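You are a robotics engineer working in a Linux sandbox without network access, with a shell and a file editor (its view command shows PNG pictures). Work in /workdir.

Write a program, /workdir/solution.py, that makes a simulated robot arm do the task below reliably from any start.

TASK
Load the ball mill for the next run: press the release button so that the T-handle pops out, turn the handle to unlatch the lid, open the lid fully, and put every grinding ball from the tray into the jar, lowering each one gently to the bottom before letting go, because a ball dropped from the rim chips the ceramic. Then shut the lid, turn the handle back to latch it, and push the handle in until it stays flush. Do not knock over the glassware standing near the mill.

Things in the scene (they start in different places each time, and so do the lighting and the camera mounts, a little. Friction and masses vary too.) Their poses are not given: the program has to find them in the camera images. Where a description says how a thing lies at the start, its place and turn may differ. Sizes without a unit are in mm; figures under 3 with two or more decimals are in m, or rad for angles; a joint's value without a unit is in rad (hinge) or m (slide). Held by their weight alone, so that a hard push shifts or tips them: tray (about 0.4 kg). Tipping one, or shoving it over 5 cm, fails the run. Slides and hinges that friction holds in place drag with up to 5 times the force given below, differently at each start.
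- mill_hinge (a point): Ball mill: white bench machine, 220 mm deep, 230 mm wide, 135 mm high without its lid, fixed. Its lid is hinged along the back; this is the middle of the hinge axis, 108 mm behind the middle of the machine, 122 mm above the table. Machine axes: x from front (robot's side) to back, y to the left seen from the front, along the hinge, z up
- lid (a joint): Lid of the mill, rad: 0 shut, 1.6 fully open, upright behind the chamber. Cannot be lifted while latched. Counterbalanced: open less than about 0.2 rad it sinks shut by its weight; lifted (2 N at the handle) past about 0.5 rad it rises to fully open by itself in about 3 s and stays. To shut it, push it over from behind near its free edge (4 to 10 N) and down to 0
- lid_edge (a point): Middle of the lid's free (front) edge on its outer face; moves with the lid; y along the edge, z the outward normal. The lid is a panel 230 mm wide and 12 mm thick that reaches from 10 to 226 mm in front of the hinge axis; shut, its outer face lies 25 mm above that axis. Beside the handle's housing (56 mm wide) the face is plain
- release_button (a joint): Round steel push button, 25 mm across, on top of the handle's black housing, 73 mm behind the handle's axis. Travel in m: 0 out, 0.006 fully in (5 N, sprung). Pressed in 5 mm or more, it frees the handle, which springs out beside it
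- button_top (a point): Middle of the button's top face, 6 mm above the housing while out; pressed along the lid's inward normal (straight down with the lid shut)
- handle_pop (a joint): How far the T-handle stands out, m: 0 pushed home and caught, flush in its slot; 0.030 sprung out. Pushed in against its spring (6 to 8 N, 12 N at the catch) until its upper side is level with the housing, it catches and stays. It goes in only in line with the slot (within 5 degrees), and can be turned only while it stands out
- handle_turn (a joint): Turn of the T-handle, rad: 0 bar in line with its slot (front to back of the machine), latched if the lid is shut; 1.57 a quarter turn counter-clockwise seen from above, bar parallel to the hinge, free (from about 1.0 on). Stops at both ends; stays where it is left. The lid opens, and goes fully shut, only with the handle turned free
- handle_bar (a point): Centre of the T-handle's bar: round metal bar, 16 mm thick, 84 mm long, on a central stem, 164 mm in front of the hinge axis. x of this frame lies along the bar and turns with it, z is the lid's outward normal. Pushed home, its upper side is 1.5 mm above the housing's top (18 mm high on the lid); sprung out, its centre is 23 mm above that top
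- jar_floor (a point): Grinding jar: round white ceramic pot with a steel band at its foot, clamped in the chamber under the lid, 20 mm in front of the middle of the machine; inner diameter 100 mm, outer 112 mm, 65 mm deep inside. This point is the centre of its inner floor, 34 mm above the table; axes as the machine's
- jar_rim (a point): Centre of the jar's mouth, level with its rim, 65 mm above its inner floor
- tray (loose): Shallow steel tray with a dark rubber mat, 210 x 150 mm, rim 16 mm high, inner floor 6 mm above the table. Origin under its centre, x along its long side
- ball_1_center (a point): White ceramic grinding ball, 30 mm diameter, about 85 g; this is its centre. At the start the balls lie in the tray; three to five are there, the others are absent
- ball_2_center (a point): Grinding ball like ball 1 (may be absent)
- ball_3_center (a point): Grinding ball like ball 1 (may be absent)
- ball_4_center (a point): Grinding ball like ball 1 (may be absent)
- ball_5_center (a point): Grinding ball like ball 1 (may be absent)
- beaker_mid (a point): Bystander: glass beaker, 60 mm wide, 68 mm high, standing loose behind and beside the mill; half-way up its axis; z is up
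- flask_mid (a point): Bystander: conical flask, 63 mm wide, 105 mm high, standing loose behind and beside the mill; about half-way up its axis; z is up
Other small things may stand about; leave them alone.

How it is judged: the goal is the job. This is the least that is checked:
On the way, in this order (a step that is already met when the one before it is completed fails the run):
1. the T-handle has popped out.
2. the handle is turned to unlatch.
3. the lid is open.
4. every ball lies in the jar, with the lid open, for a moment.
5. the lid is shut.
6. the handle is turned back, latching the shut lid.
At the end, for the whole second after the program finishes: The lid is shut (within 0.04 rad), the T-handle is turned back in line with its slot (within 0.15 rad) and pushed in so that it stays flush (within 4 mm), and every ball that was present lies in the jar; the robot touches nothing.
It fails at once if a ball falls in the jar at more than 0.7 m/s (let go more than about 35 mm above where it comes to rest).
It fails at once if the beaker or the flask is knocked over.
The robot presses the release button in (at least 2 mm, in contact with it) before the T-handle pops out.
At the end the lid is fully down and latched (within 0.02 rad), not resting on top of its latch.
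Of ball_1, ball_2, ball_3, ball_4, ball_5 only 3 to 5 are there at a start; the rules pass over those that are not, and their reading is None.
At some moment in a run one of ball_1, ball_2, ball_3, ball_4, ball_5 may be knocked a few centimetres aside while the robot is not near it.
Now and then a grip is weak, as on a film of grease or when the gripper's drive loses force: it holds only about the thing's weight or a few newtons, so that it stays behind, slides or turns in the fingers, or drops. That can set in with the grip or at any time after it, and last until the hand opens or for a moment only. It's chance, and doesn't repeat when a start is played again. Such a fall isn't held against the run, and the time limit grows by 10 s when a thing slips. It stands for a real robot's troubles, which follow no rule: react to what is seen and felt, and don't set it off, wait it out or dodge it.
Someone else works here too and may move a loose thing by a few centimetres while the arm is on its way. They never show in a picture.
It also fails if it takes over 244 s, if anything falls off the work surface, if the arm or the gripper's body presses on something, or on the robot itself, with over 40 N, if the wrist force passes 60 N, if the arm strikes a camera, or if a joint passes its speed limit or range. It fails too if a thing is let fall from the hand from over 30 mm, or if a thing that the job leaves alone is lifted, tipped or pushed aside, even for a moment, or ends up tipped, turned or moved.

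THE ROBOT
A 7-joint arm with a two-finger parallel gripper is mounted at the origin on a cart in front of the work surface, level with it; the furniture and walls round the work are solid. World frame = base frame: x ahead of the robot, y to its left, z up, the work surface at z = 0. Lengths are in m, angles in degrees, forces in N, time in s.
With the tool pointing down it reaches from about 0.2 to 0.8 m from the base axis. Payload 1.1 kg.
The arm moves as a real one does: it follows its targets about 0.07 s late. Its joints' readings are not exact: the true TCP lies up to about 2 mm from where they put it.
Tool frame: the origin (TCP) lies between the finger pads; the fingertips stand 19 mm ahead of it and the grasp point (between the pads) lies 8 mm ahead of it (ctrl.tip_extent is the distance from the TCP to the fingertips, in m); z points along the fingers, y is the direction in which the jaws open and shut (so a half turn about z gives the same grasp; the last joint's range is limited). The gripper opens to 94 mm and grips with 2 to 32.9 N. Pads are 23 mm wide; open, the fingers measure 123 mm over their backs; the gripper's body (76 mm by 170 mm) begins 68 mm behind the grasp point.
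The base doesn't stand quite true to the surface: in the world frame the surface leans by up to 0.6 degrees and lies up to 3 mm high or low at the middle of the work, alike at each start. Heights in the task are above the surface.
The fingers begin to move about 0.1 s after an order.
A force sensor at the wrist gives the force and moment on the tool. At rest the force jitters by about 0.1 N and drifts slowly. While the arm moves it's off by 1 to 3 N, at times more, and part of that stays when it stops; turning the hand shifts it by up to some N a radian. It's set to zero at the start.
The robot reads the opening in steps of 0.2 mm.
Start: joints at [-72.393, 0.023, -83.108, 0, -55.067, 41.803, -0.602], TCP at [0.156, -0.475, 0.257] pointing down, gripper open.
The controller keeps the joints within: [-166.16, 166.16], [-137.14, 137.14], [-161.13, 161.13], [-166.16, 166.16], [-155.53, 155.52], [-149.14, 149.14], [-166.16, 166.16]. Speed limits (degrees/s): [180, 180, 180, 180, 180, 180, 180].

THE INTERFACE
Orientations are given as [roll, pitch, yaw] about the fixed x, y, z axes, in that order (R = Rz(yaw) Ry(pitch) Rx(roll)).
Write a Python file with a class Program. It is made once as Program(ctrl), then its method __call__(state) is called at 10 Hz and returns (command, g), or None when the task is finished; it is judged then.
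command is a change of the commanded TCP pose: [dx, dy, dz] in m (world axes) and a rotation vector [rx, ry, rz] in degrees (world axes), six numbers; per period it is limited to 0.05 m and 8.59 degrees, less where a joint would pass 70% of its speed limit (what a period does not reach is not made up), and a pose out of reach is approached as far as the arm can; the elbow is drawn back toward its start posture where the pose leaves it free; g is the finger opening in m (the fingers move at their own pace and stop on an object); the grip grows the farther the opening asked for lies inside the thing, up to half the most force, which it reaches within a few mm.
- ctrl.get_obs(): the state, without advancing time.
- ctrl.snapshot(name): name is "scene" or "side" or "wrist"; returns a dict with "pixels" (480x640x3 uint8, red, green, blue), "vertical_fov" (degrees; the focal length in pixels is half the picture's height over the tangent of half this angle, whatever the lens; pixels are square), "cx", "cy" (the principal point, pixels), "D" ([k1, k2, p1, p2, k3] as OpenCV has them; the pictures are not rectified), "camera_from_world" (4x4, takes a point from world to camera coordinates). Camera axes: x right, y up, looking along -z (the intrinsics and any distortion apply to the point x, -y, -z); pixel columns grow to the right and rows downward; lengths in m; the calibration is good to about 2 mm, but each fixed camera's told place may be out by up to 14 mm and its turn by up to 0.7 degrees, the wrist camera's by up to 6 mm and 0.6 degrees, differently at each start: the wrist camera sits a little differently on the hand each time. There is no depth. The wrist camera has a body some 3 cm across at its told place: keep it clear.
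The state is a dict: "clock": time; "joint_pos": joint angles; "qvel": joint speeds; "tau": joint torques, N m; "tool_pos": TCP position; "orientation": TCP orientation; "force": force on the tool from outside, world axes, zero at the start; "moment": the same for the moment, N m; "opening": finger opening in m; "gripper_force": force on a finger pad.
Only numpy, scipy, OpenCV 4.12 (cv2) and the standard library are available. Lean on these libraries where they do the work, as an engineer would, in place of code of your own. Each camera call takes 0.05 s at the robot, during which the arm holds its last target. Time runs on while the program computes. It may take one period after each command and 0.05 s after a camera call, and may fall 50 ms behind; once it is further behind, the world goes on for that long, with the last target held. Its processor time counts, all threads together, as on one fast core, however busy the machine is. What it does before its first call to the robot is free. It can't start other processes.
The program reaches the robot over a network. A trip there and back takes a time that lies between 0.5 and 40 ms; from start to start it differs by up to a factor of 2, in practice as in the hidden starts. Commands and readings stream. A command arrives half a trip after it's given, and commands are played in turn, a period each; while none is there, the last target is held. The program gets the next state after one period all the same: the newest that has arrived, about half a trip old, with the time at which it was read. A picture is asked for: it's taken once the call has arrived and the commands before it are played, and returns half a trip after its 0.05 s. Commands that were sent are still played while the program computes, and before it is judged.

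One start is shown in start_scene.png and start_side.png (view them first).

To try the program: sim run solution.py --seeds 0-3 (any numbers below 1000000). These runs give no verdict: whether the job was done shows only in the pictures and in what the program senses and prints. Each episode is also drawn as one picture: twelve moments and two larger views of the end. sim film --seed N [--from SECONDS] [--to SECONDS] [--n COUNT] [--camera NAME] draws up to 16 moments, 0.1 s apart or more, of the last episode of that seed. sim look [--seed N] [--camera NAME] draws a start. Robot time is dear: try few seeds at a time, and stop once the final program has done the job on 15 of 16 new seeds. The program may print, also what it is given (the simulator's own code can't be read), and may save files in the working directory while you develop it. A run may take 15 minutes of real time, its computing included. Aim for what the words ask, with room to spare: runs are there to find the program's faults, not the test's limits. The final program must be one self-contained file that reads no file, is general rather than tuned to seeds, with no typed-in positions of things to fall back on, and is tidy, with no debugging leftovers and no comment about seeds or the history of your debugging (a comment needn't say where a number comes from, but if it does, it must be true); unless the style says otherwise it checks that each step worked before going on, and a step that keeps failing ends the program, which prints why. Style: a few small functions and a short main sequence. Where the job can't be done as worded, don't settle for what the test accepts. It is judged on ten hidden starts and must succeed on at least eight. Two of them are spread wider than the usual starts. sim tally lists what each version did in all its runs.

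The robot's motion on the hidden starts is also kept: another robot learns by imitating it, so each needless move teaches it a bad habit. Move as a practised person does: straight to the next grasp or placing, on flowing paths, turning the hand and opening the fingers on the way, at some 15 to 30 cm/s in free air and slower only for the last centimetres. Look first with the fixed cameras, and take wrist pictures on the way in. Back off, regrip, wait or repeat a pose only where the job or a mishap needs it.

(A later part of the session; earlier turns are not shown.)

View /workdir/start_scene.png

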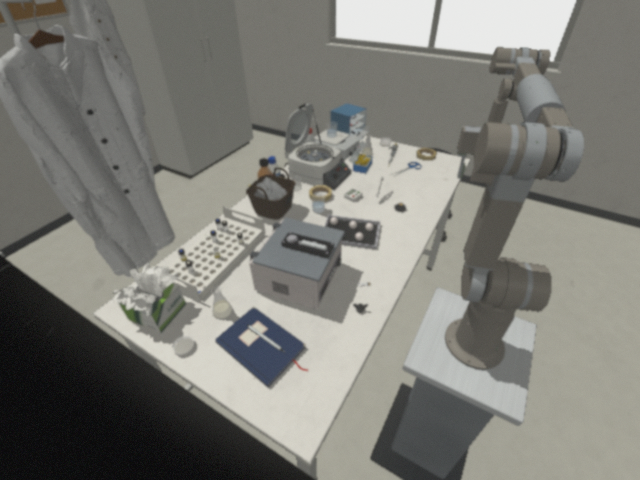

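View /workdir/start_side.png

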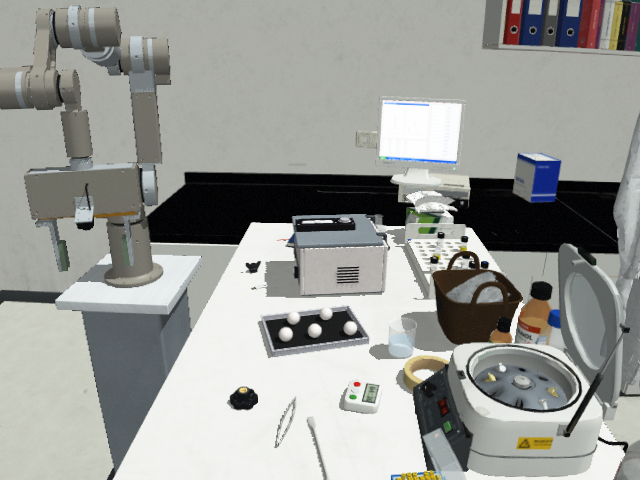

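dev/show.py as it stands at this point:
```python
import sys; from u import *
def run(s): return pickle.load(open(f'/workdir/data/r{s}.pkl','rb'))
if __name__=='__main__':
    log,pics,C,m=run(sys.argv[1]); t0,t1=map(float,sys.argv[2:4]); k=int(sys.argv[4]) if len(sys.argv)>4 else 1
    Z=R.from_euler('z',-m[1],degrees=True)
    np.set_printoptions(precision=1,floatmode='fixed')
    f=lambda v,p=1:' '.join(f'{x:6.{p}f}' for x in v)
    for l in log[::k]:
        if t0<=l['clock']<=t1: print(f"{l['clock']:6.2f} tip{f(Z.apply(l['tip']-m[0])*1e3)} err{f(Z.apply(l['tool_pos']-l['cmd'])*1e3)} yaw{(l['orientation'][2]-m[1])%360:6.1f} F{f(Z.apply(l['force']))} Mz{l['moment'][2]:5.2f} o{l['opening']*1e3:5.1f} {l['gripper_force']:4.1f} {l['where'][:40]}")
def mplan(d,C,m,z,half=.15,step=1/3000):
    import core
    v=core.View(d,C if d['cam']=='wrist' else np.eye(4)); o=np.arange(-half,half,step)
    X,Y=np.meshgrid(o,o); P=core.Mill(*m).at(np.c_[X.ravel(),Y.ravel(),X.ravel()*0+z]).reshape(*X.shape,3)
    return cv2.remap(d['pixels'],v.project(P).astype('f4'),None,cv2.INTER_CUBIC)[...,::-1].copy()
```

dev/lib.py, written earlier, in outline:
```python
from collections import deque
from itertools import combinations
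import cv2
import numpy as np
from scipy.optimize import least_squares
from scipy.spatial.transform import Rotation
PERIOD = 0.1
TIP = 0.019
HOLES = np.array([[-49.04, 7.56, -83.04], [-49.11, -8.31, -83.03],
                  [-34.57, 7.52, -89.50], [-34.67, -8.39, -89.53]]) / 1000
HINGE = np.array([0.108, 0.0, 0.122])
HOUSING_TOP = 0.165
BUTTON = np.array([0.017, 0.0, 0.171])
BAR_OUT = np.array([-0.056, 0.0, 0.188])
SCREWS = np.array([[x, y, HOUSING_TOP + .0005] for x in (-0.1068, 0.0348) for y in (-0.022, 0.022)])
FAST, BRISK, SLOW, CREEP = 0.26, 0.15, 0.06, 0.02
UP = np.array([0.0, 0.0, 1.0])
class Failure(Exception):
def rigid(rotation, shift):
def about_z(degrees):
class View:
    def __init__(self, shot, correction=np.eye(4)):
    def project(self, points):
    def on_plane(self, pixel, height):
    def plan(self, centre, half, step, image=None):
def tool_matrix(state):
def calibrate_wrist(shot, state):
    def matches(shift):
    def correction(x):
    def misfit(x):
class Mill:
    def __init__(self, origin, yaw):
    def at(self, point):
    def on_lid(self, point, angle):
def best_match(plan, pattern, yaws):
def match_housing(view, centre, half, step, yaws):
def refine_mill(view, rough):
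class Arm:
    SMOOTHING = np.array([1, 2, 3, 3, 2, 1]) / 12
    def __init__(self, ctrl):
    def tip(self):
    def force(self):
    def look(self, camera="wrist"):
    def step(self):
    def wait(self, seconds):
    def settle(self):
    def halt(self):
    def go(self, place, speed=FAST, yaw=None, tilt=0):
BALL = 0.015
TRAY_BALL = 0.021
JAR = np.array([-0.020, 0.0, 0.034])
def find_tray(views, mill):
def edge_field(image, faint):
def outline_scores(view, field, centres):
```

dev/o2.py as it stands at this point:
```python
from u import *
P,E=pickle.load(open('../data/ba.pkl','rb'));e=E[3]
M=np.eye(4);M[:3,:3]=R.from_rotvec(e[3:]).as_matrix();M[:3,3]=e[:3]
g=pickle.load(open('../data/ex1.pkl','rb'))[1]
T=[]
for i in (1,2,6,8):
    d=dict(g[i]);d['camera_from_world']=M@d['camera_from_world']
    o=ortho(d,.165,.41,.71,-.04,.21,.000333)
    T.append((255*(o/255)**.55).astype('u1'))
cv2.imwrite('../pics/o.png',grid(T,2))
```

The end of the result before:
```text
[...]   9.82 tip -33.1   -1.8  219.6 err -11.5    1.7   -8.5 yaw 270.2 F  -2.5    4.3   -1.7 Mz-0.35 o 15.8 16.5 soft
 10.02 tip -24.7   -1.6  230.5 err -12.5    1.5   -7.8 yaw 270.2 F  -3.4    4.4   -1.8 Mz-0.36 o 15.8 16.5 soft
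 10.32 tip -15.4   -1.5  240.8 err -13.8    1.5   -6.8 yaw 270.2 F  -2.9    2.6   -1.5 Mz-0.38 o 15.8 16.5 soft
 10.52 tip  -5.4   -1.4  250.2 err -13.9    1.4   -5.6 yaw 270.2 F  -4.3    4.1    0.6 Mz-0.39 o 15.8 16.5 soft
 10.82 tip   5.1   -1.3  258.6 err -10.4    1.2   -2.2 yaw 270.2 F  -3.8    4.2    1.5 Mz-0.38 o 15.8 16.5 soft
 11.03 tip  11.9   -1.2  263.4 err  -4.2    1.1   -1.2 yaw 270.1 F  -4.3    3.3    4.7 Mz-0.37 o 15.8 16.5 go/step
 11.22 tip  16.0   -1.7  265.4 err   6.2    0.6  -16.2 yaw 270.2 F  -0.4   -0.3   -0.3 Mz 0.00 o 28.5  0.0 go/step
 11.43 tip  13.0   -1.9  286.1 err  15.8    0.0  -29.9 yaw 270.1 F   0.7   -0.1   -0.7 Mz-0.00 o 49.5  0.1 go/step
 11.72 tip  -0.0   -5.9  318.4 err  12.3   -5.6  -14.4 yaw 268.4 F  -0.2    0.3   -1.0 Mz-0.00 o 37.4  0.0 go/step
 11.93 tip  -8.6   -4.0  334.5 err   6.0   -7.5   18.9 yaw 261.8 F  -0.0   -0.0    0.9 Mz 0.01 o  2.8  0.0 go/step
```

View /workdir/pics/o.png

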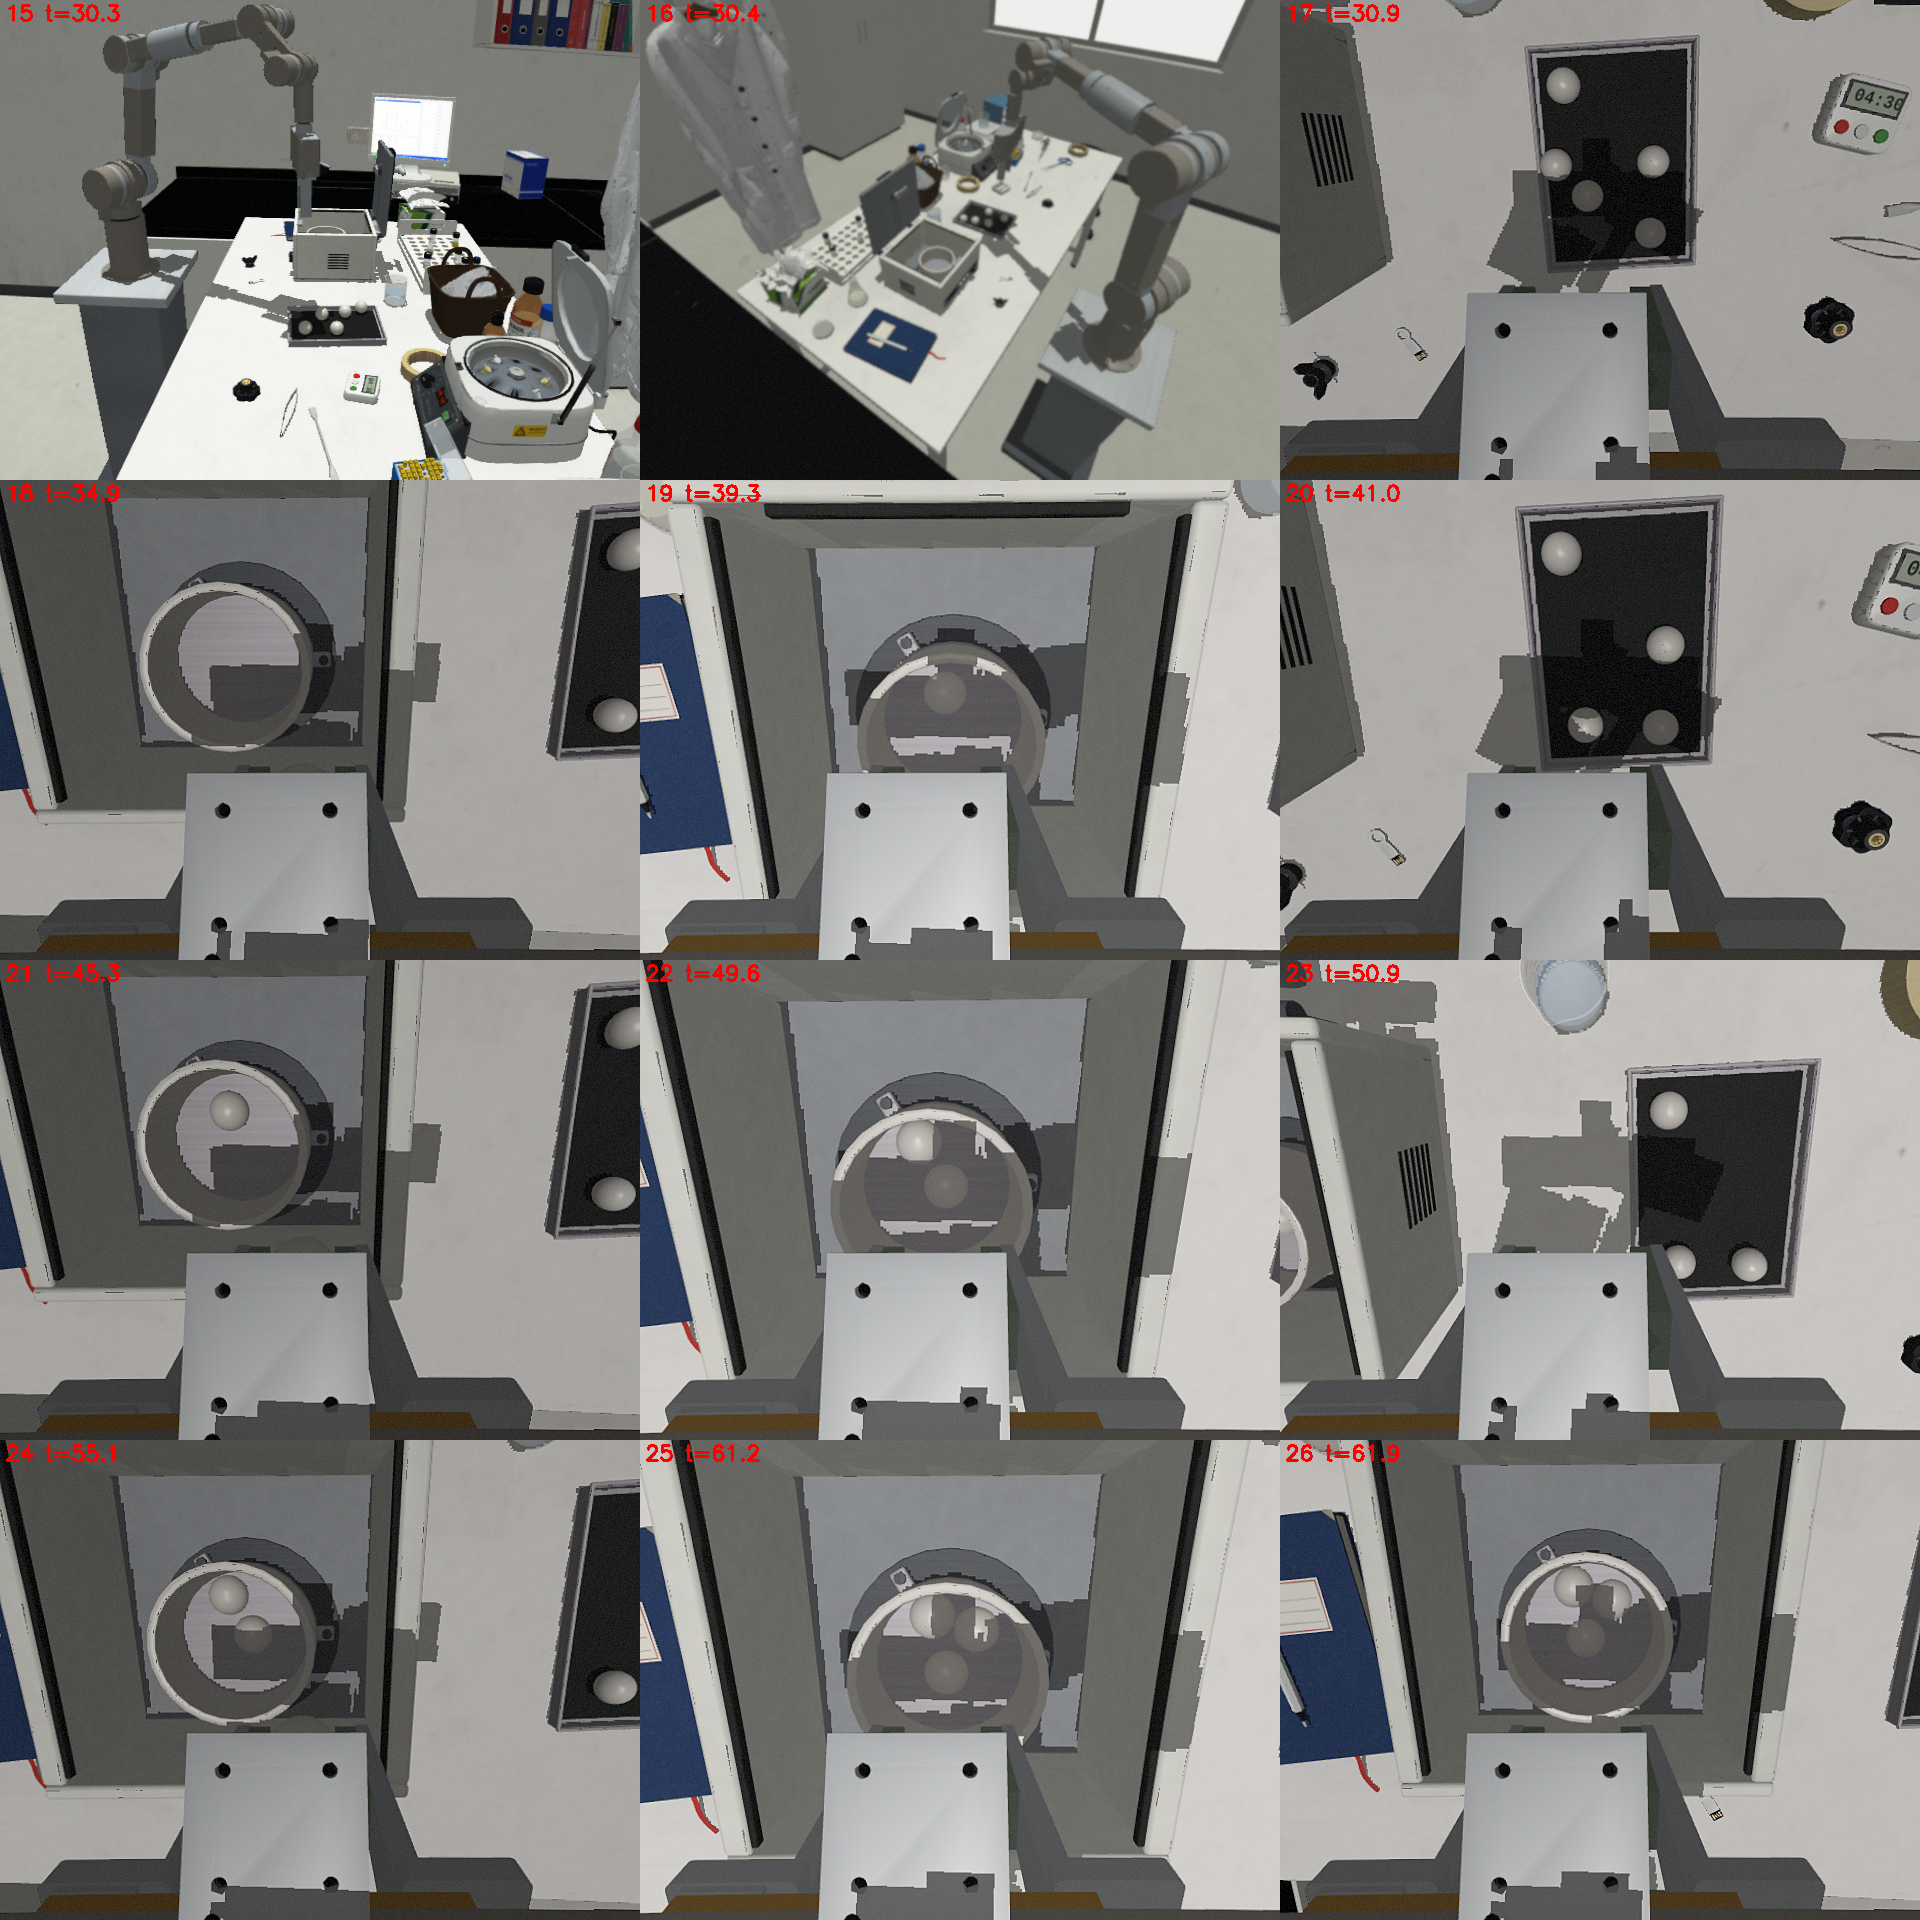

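```bash
cd /workdir/dev; cat > pack.py <<'E'
import numpy as np,sys
rng=np.random.default_rng(int(sys.argv[1])); YM=float(sys.argv[2])
def gap(B,p,e,L=29.5):
    q=(B-p[:,None])/e[:,None]
    c=np.clip(q.real,-11.5,11.5)+1j*np.sign(q.imag)*np.clip(abs(q.imag),14.5,L)
    d1=abs(q-c)-15; d2=abs(q)-30
    n=np.where(d1<d2,(q-c)/(abs(q-c)+1e-9),q/(abs(q)+1e-9))*e[:,None]
    return np.minimum(d1,d2),n
def wall(p,e): return 50-np.max([abs(p+e*(a+1j*b)) for a in(-11.5,11.5) for b in(-31.5,31.5)],0)
def relax(B,p=None,e=None,it=5):
    k=B.shape[1]
    for _ in range(it):
        if p is not None:
            d,n=gap(B,p,e);B=B-np.minimum(d,0)*n
        D=B[:,:,None]-B[:,None]; o=np.maximum(30-abs(D),0)*(1-np.eye(k)); B=B+(.5*o*D/(abs(D)+1e-9)).sum(2)
        B=B*np.minimum(1,35/(abs(B)+1e-9))
    return B
def sim(X,rng,det=False):
    n=len(X);B=np.zeros((n,0),complex);cost=np.zeros(n);cl=[];H=[]
    nz=lambda s,*sh: s*(rng.normal(size=sh)+1j*rng.normal(size=sh))
    for k in range(5):
        x=X[:,5*k:5*k+5];a=x[:,0]+1j*x[:,1];b=x[:,2]+1j*x[:,3];e=np.exp(1j*np.radians(np.clip(x[:,4]*2,-YM,YM)))
        if k in(0,4): b=a
        cost+=4*(np.maximum(2.5-wall(a,e),0)+np.maximum(2.5-wall(b,e),0))+.03*abs(b-a)+.01*abs(x[:,4])
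        err=nz(1,n);a=a+err;b=b+err;p=a
        if k:
            c=gap(B,a,e)[0].min(1);cl.append(c);cost+=np.maximum(3-c,0)**1.5*.5
            B=relax(B,a,e);V=B*0;go=np.ones(n,bool)
            if k<4:
              for i in range(1,19):
                p2=a+(b-a)*i/18;B2=relax(B,p2,e);st=abs(b-a)/18
                go&=(gap(B2,p2,e)[0].min(1)>-.5)&(abs(B2-B).max(1)<2*st+.3)
                V=np.where(go[:,None],(B2-B)/(st[:,None]+.1),V);B=np.where(go[:,None],B2,B);p=np.where(go,p2,p)
              cost+=~go*.7
              B=relax(B+V*rng.uniform(0,4,B.shape)+nz(.7,*B.shape)*(abs(V)>.05),p,e)
        B=np.c_[B,p+nz(1,n)];H.append(B)
    return (cost,cl,H) if det else cost
mu=np.array([20,0,0,0,0]+[-15,0,5,0,0]*3+[-24,0,0,0,0],float);sd=np.full(25,11.)
for g in range(70):
    X=mu+sd*rng.normal(size=(400,25));c=sim(np.repeat(X,4,0),rng).reshape(-1,4).mean(1);E=X[np.argsort(c)[:40]]
    mu=E.mean(0);sd=.6*sd+.4*E.std(0)+.12*(g<55)
c,cl,H=sim(np.tile(mu,(500,1)),rng,True)
np.set_printoptions(precision=1,suppress=True)
print(sys.argv[1:],c.mean().round(2),'clear 5%',[np.percentile(x,5).round(1).item() for x in cl],'\n',mu.reshape(5,5)*[1,1,1,1,2],'\n',np.median(H[3].real,0),np.median(H[3].imag,0))
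E
export OMP_NUM_THREADS=1; time (for y in 0 45 75; do for s in 1 2 3 4; do python3 pack.py $s $y > ../data/pk_${y}_$s.txt & done; wait; done); cat ../data/pk_*
```

```text
['1', '0'] 42.04 clear 5% [3.2, -1.3, -4.4, -14.3] 
 [[ 16.3   4.8 -12.2  16.9  12.9]
 [-19.6  -0.1   7.4  -8.6   8.1]
 [-23.1   0.4   6.4   1.  -10.9]
 [-24.    0.   -8.4   0.4 -10.6]
 [ -8.5 -11.3  11.2 -23.7  -6.3]] 
 [ 32.3  30.5   5.8 -23.9] [ 13.4 -17.2  -0.2  -0. ]
['2', '0'] 42.75 clear 5% [2.4, -1.0, -4.7, -14.4] 
 [[ 15.    5.4 -21.  -16.7  16. ]
 [-19.6  -0.1   8.6  -9.3  25.9]
 [-22.8   0.7   5.9   0.9  -3.8]
 [-23.9  -0.   -5.7   2.6 -12.8]
 [ -8.8 -11.1  13.3  -4.4 -13.2]] 
 [ 32.3  30.4   5.8 -23.7] [ 13.4 -17.3  -0.1   0.1]
['3', '0'] 41.9 clear 5% [2.6, -0.9, -4.8, -14.2] 
 [[ 16.    5.2  -9.9  -7.6  -8.3]
 [-19.1  -0.2   7.6  -8.6   2.1]
 [-23.2   0.1   7.1   0.9   2.2]
 [-23.9   0.  -12.2  -0.2  -2.4]
 [ -8.8 -11.1  -4.1  -7.5   3.4]] 
 [ 32.3  30.4   5.8 -23.6] [ 13.4 -17.3  -0.2   0.1]
['4', '0'] 41.9 clear 5% [3.3, -1.1, -4.7, -14.2] 
 [[ 17.1   4.7  18.2  15.3  -6.4]
 [-18.4  -1.5   8.1  -7.8  -8.3]
 [-23.2   0.2   6.   -0.3  13.4]
 [-24.   -0.  -11.8  -1.   -7.8]
 [ -8.7  11.1 -20.    5.9  -1.1]] 
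 [ 32.3  30.4   5.8 -23.6] [ 13.4 -17.4  -0.3  -0. ]
['1', '45'] 19.84 clear 5% [3.4, 1.4, 0.5, -9.1] 
 [[ 18.1   2.5   0.5   6.    5. ]
 [-17.6  -4.4   6.1 -10.6  12.5]
 [-15.7  16.    6.5  11.2 -72.5]
 [-22.   -6.5  -9.3   9.5  16.4]
 [  0.6 -13.1  13.  -16.2 -33.1]] 
 [34.9 21.5 17.6 -9.3] [  1.4 -25.5  26.2   9.5]
['2', '45'] 20.37 clear 5% [3.7, 1.6, 0.3, -9.5] 
 [[ 17.8  -2.8  36.5 -16.4  -6.4]
 [-18.4   3.6   7.1  10.9  -9.4]
 [-15.1 -15.3   6.4 -11.1  51.2]
 [-21.6   6.7  -8.7 -10.1 -15.9]
 [  1.5  12.1  20.5   2.7  31. ]] 
 [34.9 21.6 18.2 -8.7] [ -1.6  25.4 -26.9  -9.9]
['3', '45'] 19.4 clear 5% [3.4, 0.9, 0.6, -8.7] 
 [[ 18.7  -2.6  -5.2 -22.4 -10.7]
 [-16.3   6.7   7.3  10.5 -20.4]
 [-19.7 -10.    3.6 -12.9  25.1]
 [-19.5  11.4 -11.1  -7.1 -29.9]
 [  3.9  12.4  19.3  -6.9  18.7]] 
 [ 33.8  26.7  11.3 -11.2] [ -9.   20.2 -29.3  -7. ]
['4', '45'] 19.46 clear 5% [3.4, 1.5, -0.1, -8.7] 
 [[ 18.2   1.7  10.5  33.2   3.7]
 [-17.5  -3.8   6.4 -11.2   8.9]
 [-15.   15.5   6.9  10.8 -61.7]
 [-22.3  -5.4  -8.8  10.3  13.8]
 [ -0.5 -13.1  16.7  -7.9 -36.3]] 
 [35.  20.4 18.8 -8.8] [  0.2 -26.2  25.8  10.3]
['1', '75'] 19.78 clear 5% [3.9, 1.2, 0.5, -9.0] 
 [[ 18.2   3.4 -14.  -14.5   9.1]
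 [-16.   -9.8   7.5  -9.8  29.7]
 [-17.3  13.8   5.2  11.7 -37.9]
 [-21.   -9.  -10.    9.   22.6]
 [  2.  -12.9   2.    2.3 -27. ]] 
 [ 34.5  24.1  14.9 -10. ] [  5.4 -22.8  28.4   8.9]
['2', '75'] 19.58 clear 5% [3.3, 1.4, 0.5, -9.3] 
 [[ 18.8  -1.2  28.9   0.3  -2.5]
 [-17.2   3.6   7.   11.2  -2.6]
 [-18.5 -11.5   5.  -12.1  30.2]
 [-19.9   9.9 -10.   -8.8 -24.6]
 [  2.4  12.2  -2.5   5.3  25.6]] 
 [ 34.6  24.5  14.9 -10. ] [ -5.1  23.1 -28.2  -8.7]
['3', '75'] 30.52 clear 5% [2.4, 0.5, -0.5, -13.4] 
 [[ 19.3  -1.8 -10.9   0.2  -2.1]
 [-15.9  -3.3   5.6 -11.6  18.9]
 [-19.5  10.5   6.6  12.4 -27.6]
 [-22.6  -2.3 -23.2  -2.7   6.1]
 [ -4.1 -10.7 -15.1  -6.3  18.6]] 
 [ 34.8  19.2   5.9 -23.3] [  3.  -22.9  12.5  -2.6]
['4', '75'] 19.53 clear 5% [4.0, 1.1, 0.1, -8.7] 
 [[ 19.    0.6   4.5  42.3   0.8]
 [-17.4  -4.2   6.2 -11.2  10.6]
 [-13.3  16.3   7.5  10.4 -48.9]
 [-22.5  -4.2  -8.3  10.7  10.7]
 [ -0.8 -13.    4.2  -6.7 -38.6]] 
 [34.9 18.9 20.1 -8.3] [ -1.7 -27.3  24.6  10.7]

real	0m44.936s
user	2m44.710s
sys	0m5.090s
```

```bash
cd /workdir/dev; python3 - <<'E'
s=open('pack.py').read()
s=s.replace("def gap(B,p,e,L=29.5):","def gap(B,p,e,L=29.5,al=0):").replace("return np.minimum(d1,d2),n","return np.minimum(d1,d2 if not al else np.where(d2<3,3+(d2-3)*.45,d2)),n")
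s=s.replace("c=gap(B,a,e)[0].min(1);cl.append(c)","c=gap(B,a,e,al=1)[0].min(1);cl.append(c)").replace("2.5-wall","2-wall").replace("[-24,0,0,0,0],float);sd=np.full(25,11.)","[-24,0,0,0,0],float);mu[:20]=[18,2,0,0,2,-17,-4,6,-11,6,-15,15,7,11,-20,-23,0,-5,0,0];sd=np.full(25,5.)")
s=s.replace("np.median(H[3].imag,0))","np.median(H[3].imag,0),np.median(H[4][:,-1]))").replace("range(70)","range(90)").replace("g<55","g<75")
open('pack.py','w').write(s)
E
rm ../data/pk_*; export OMP_NUM_THREADS=1; for y in 30 50; do for s in 1 2 3 4; do python3 pack.py $s $y > ../data/pk_${y}_$s.txt & done; wait; done; cat ../data/pk_*
cat > t3.py <<'E'
from show import *; from lib import *
log,p,C,m=run(3); M=Mill(*m)
for i in (18,19,21,22,24,25,26):
    print(i,[(round(s,2).item(),(M.turn.inv().apply(q-M.at(JAR))*1000).round()[:2].tolist()) for s,q,_ in find_balls(View(p[i],C),M.at(JAR+BALL*UP),.04,.3)])
T=[cv2.resize(p[i]['pixels'][90:330,220:460,::-1],None,fx=2,fy=2,interpolation=cv2.INTER_CUBIC) for i in range(16) if p[i]['cam']!='wrist']
cv2.imwrite('../pics/o.png',grid(T,4))
E
python3 t3.py
```

View /workdir/pics/o.png

```text
['1', '30'] 5.81 clear 5% [3.3, 2.1, 1.2, -1.9] 
 [[ 17.1   8.9  17.6 -27.1  31.3]
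 [-14.2  -8.8   9.9  -7.4  31.4]
 [-17.7  11.9   2.8  13.4 -40.3]
 [-20.3  -9.8   1.5 -13.   23.9]
 [-24.    3.1 -13.2 -18.2  -7.5]] 
 [31.6 31.5  7.3  1. ] [ 15.  -15.1  33.  -12.9] (-23.94592127680172+2.3415217779763573j)
['2', '30'] 6.05 clear 5% [2.6, 2.4, 1.2, -2.6] 
 [[ 16.6   7.4  -2.7  -0.4  24.1]
 [-13.9  -9.    8.4  -9.4  36.9]
 [-18.6  11.2   2.5  13.1 -46.1]
 [-21.4  -8.5   0.6 -12.9  21.1]
 [-23.8   4.2  18.   -5.7 -10.1]] 
 [32.3 30.6  9.   0.2] [ 13.2 -16.8  32.5 -12.8] (-23.760752679912294+3.327493395868003j)
['3', '30'] 6.02 clear 5% [3.2, 2.4, 1.0, -2.4] 
 [[ 18.6   6.2  -5.2  -1.7  14.1]
 [-13.9  -9.6   8.9  -9.2  30.2]
 [-19.2  10.7   3.   13.2 -42. ]
 [-20.8  -9.2   0.7 -13.4  21.1]
 [-23.9   4.3 -14.1  -9.4 -10.1]] 
 [32.4 30.6  8.9  0.2] [ 13.1 -16.9  32.  -13.4] (-23.891094946229856+3.1031822393093162j)
['4', '30'] 5.81 clear 5% [2.7, 2.1, 0.9, -2.2] 
 [[ 17.5   4.9  -5.9   4.6   9.7]
 [-15.6  -6.6   8.4  -9.5  20.7]
 [-18.4  11.4   2.8  13.4 -44.5]
 [-21.6  -7.5   0.7 -12.8  19.5]
 [-23.8   4.7  -9.3  -4.  -11.2]] 
 [32.6 30.3  9.8  0.1] [ 12.6 -17.4  32.5 -12.8] (-23.72530264679821+3.9581736596427337j)
['1', '50'] 10.66 clear 5% [3.1, 2.5, 0.6, -4.1] 
 [[ 19.2   2.1   5.9 -12.4   5.5]
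 [-16.   -4.8   7.7  -9.9  10.1]
 [-13.4  17.2   6.3  12.6 -62.3]
 [-23.2  -0.5  -3.3   0.5   1.3]
 [-23.9  -1.8   6.7 -15.6   4.2]] 
 [35.  22.9 21.6 -4.4] [  0.8 -26.4  27.4   0.4] (-23.81485900554403-2.565413975674881j)
['2', '50'] 10.47 clear 5% [2.6, 2.7, 0.7, -4.5] 
 [[ 18.9   0.6  -2.4  -7.    2.5]
 [-15.4  -4.7   6.2 -11.1  20.2]
 [-14.2  16.8   5.8  12.6 -58.9]
 [-22.8  -1.7  -4.1  -3.6   4.1]
 [-24.    1.7   8.8  -1.1  -4.5]] 
 [34.9 23.8 20.1 -4.7] [  2.3 -25.6  28.4  -3.5] (-23.965885619492077+0.9026579410739397j)
['3', '50'] 10.48 clear 5% [3.8, 2.3, 0.0, -4.1] 
 [[ 19.5   1.3  -5.5   6.1   3. ]
 [-16.7  -4.    6.1 -10.7   7.2]
 [-13.9  17.    6.8  12.1 -59.9]
 [-23.2   1.   -3.4   2.5  -2.7]
 [-24.1  -1.3 -23.9   3.6   3.4]] 
 [35.  20.9 23.6 -4.3] [ -1.7 -28.   25.8   2.4] (-24.11111395383286-2.5244371702396116j)
['4', '50'] 8.53 clear 5% [2.7, 2.2, 0.3, -4.2] 
 [[ 18.5   2.8  -0.2  29.5   1.6]
 [-15.8  -4.7   7.9 -10.   15.4]
 [-13.7  16.4   5.1  13.  -57.5]
 [-22.9  -1.9  -2.1 -11.4   6.1]
 [-23.4   5.9  -2.9   1.3 -14.9]] 
 [34.6 25.7 17.4 -2.7] [  5.1 -23.6  29.9 -11.2] (-23.26494804118941+5.114019840681866j)
18 [(0.35, [-18.0, -33.0])]
19 [(0.75, [22.0, 5.0]), (0.33, [-54.0, -27.0]), (0.31, [4.0, 34.0])]
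21 [(0.85, [22.0, 5.0]), (0.37, [-18.0, 8.0]), (0.33, [-20.0, -31.0]), (0.31, [6.0, 32.0])]
22 [(0.83, [2.0, -7.0]), (0.76, [32.0, 10.0]), (0.34, [-9.0, -34.0])]
24 [(0.77, [31.0, 10.0]), (0.77, [2.0, -7.0]), (0.4, [26.0, -54.0]), (0.39, [26.0, -23.0]), (0.37, [-6.0, -35.0]), (0.35, [-21.0, 13.0])]
25 [(0.84, [-6.0, 2.0]), (0.71, [23.0, -18.0]), (0.71, [32.0, 11.0]), (0.32, [-11.0, 31.0])]
26 [(0.74, [-6.0, 2.0]), (0.66, [23.0, -18.0]), (0.63, [33.0, 11.0]), (0.38, [19.0, 37.0]), (0.33, [7.0, -42.0]), (0.32, [-9.0, 32.0])]
```

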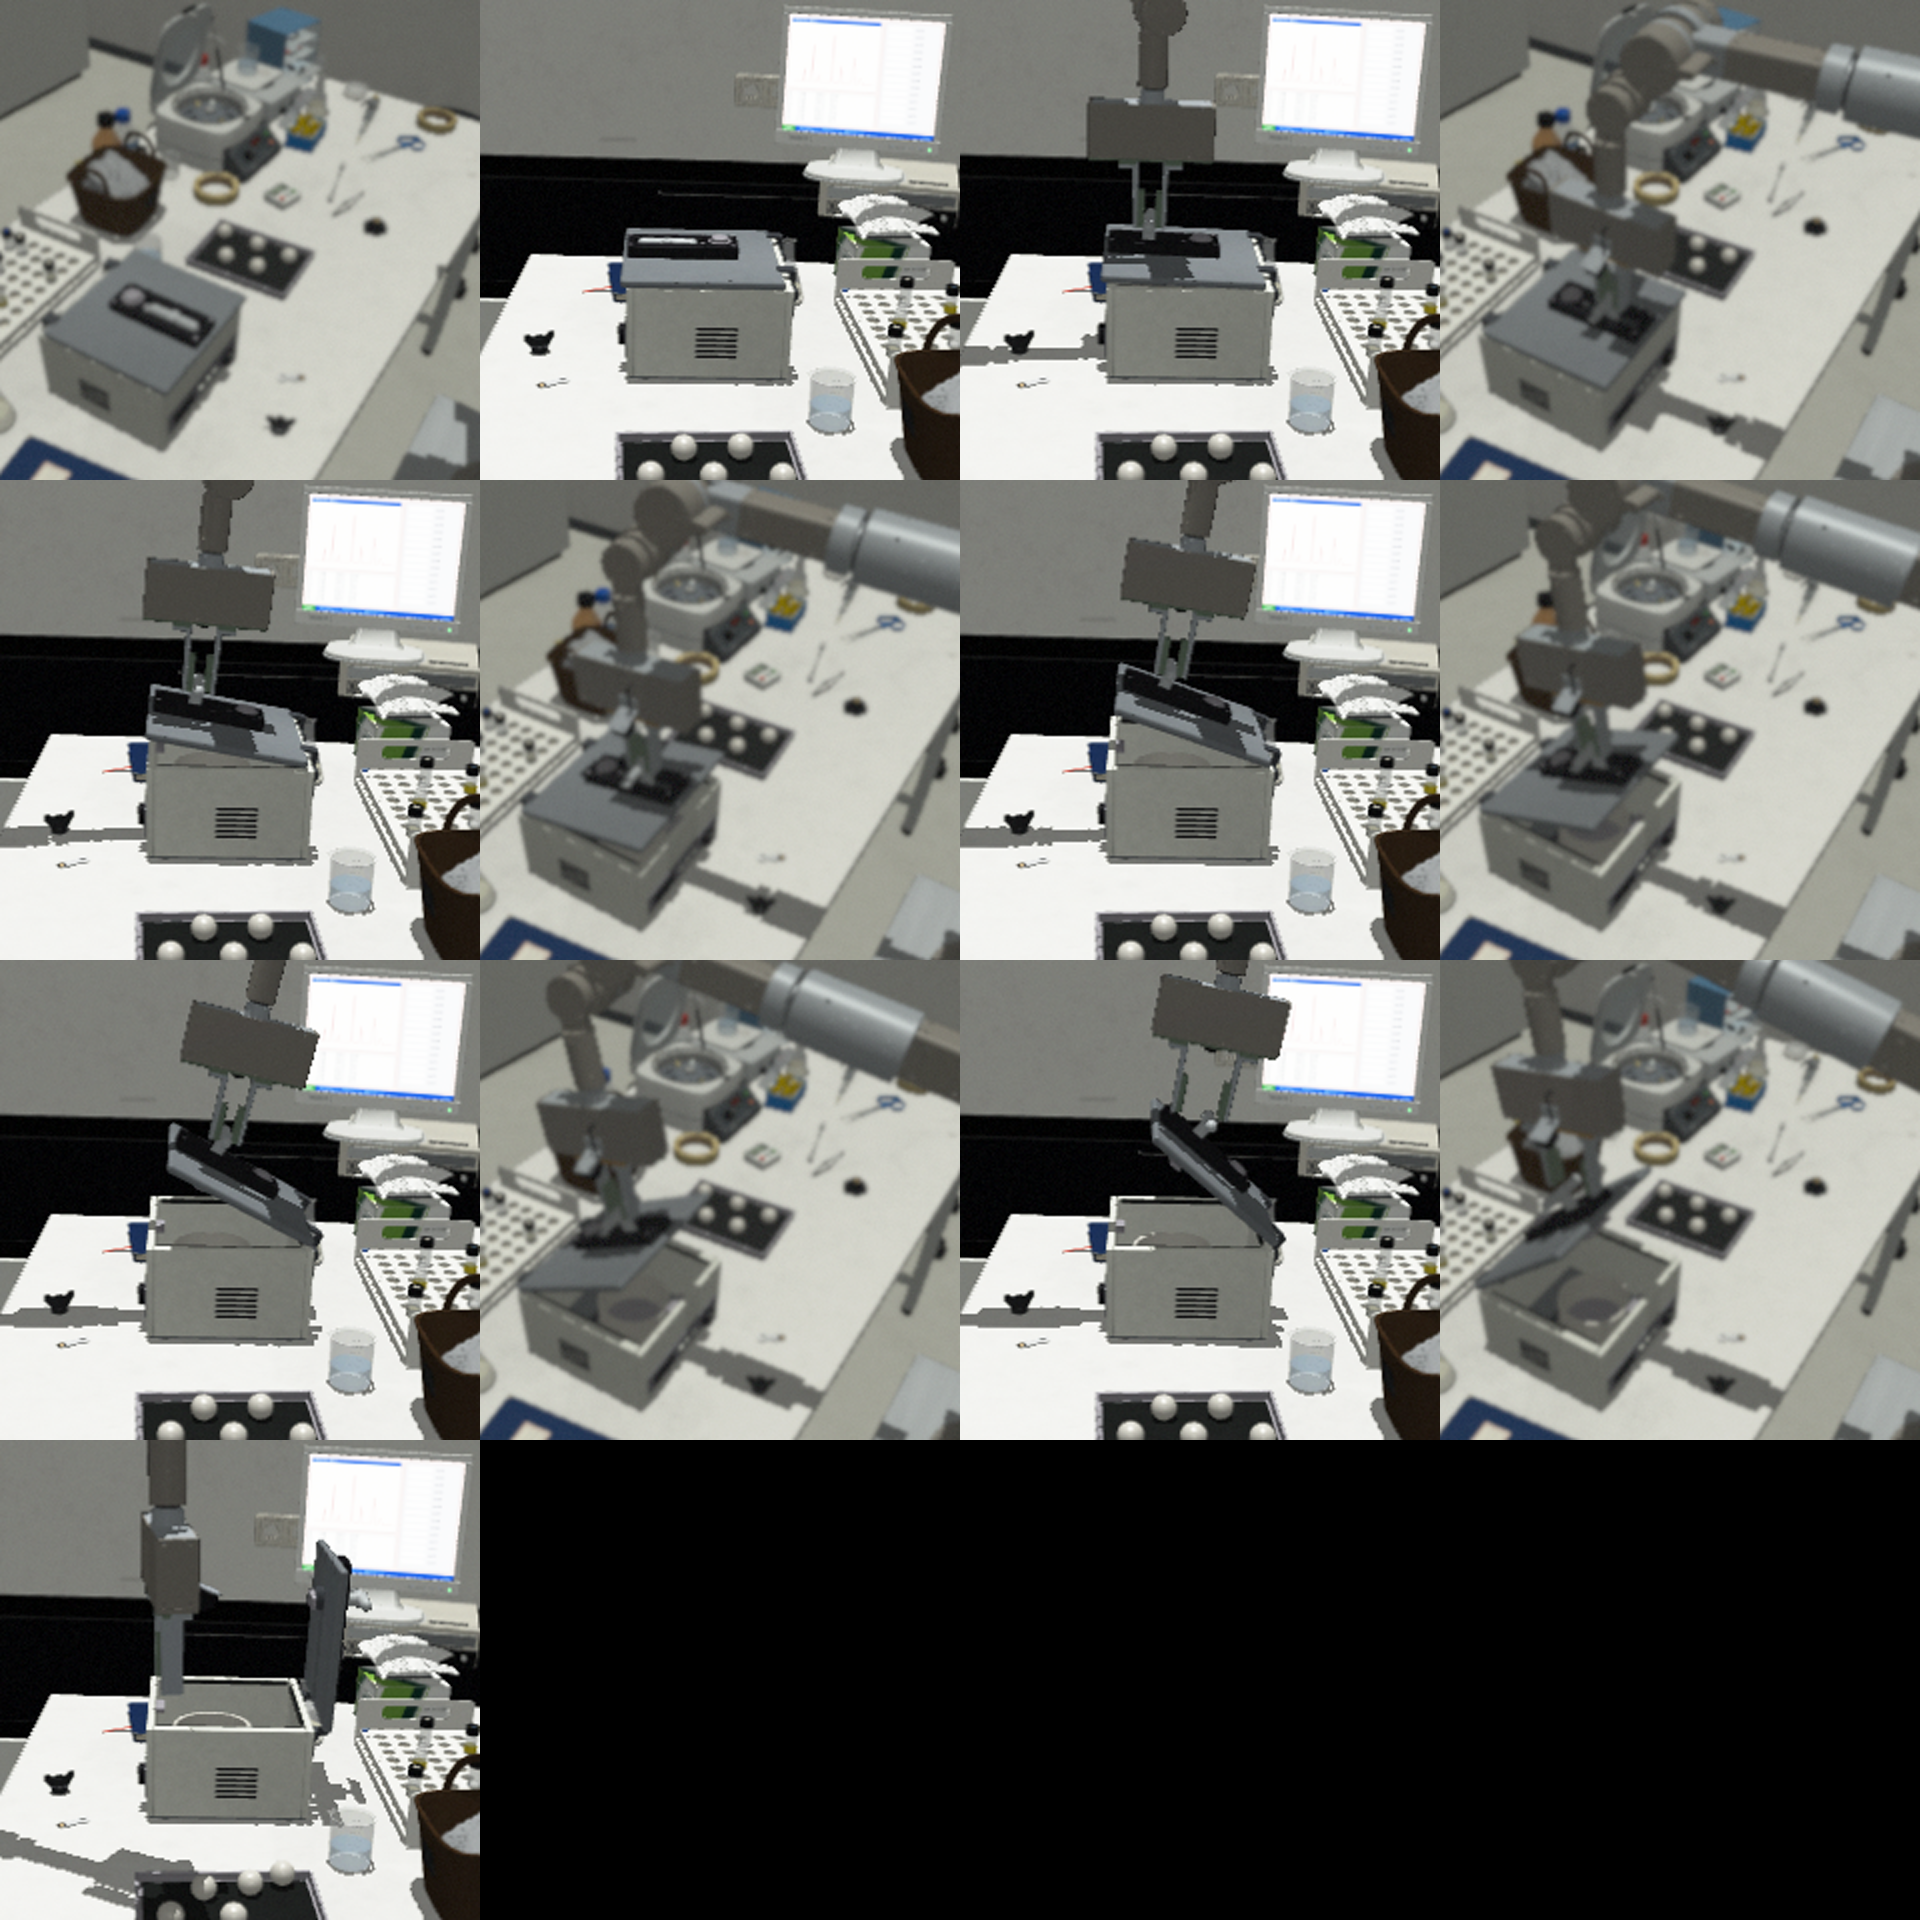

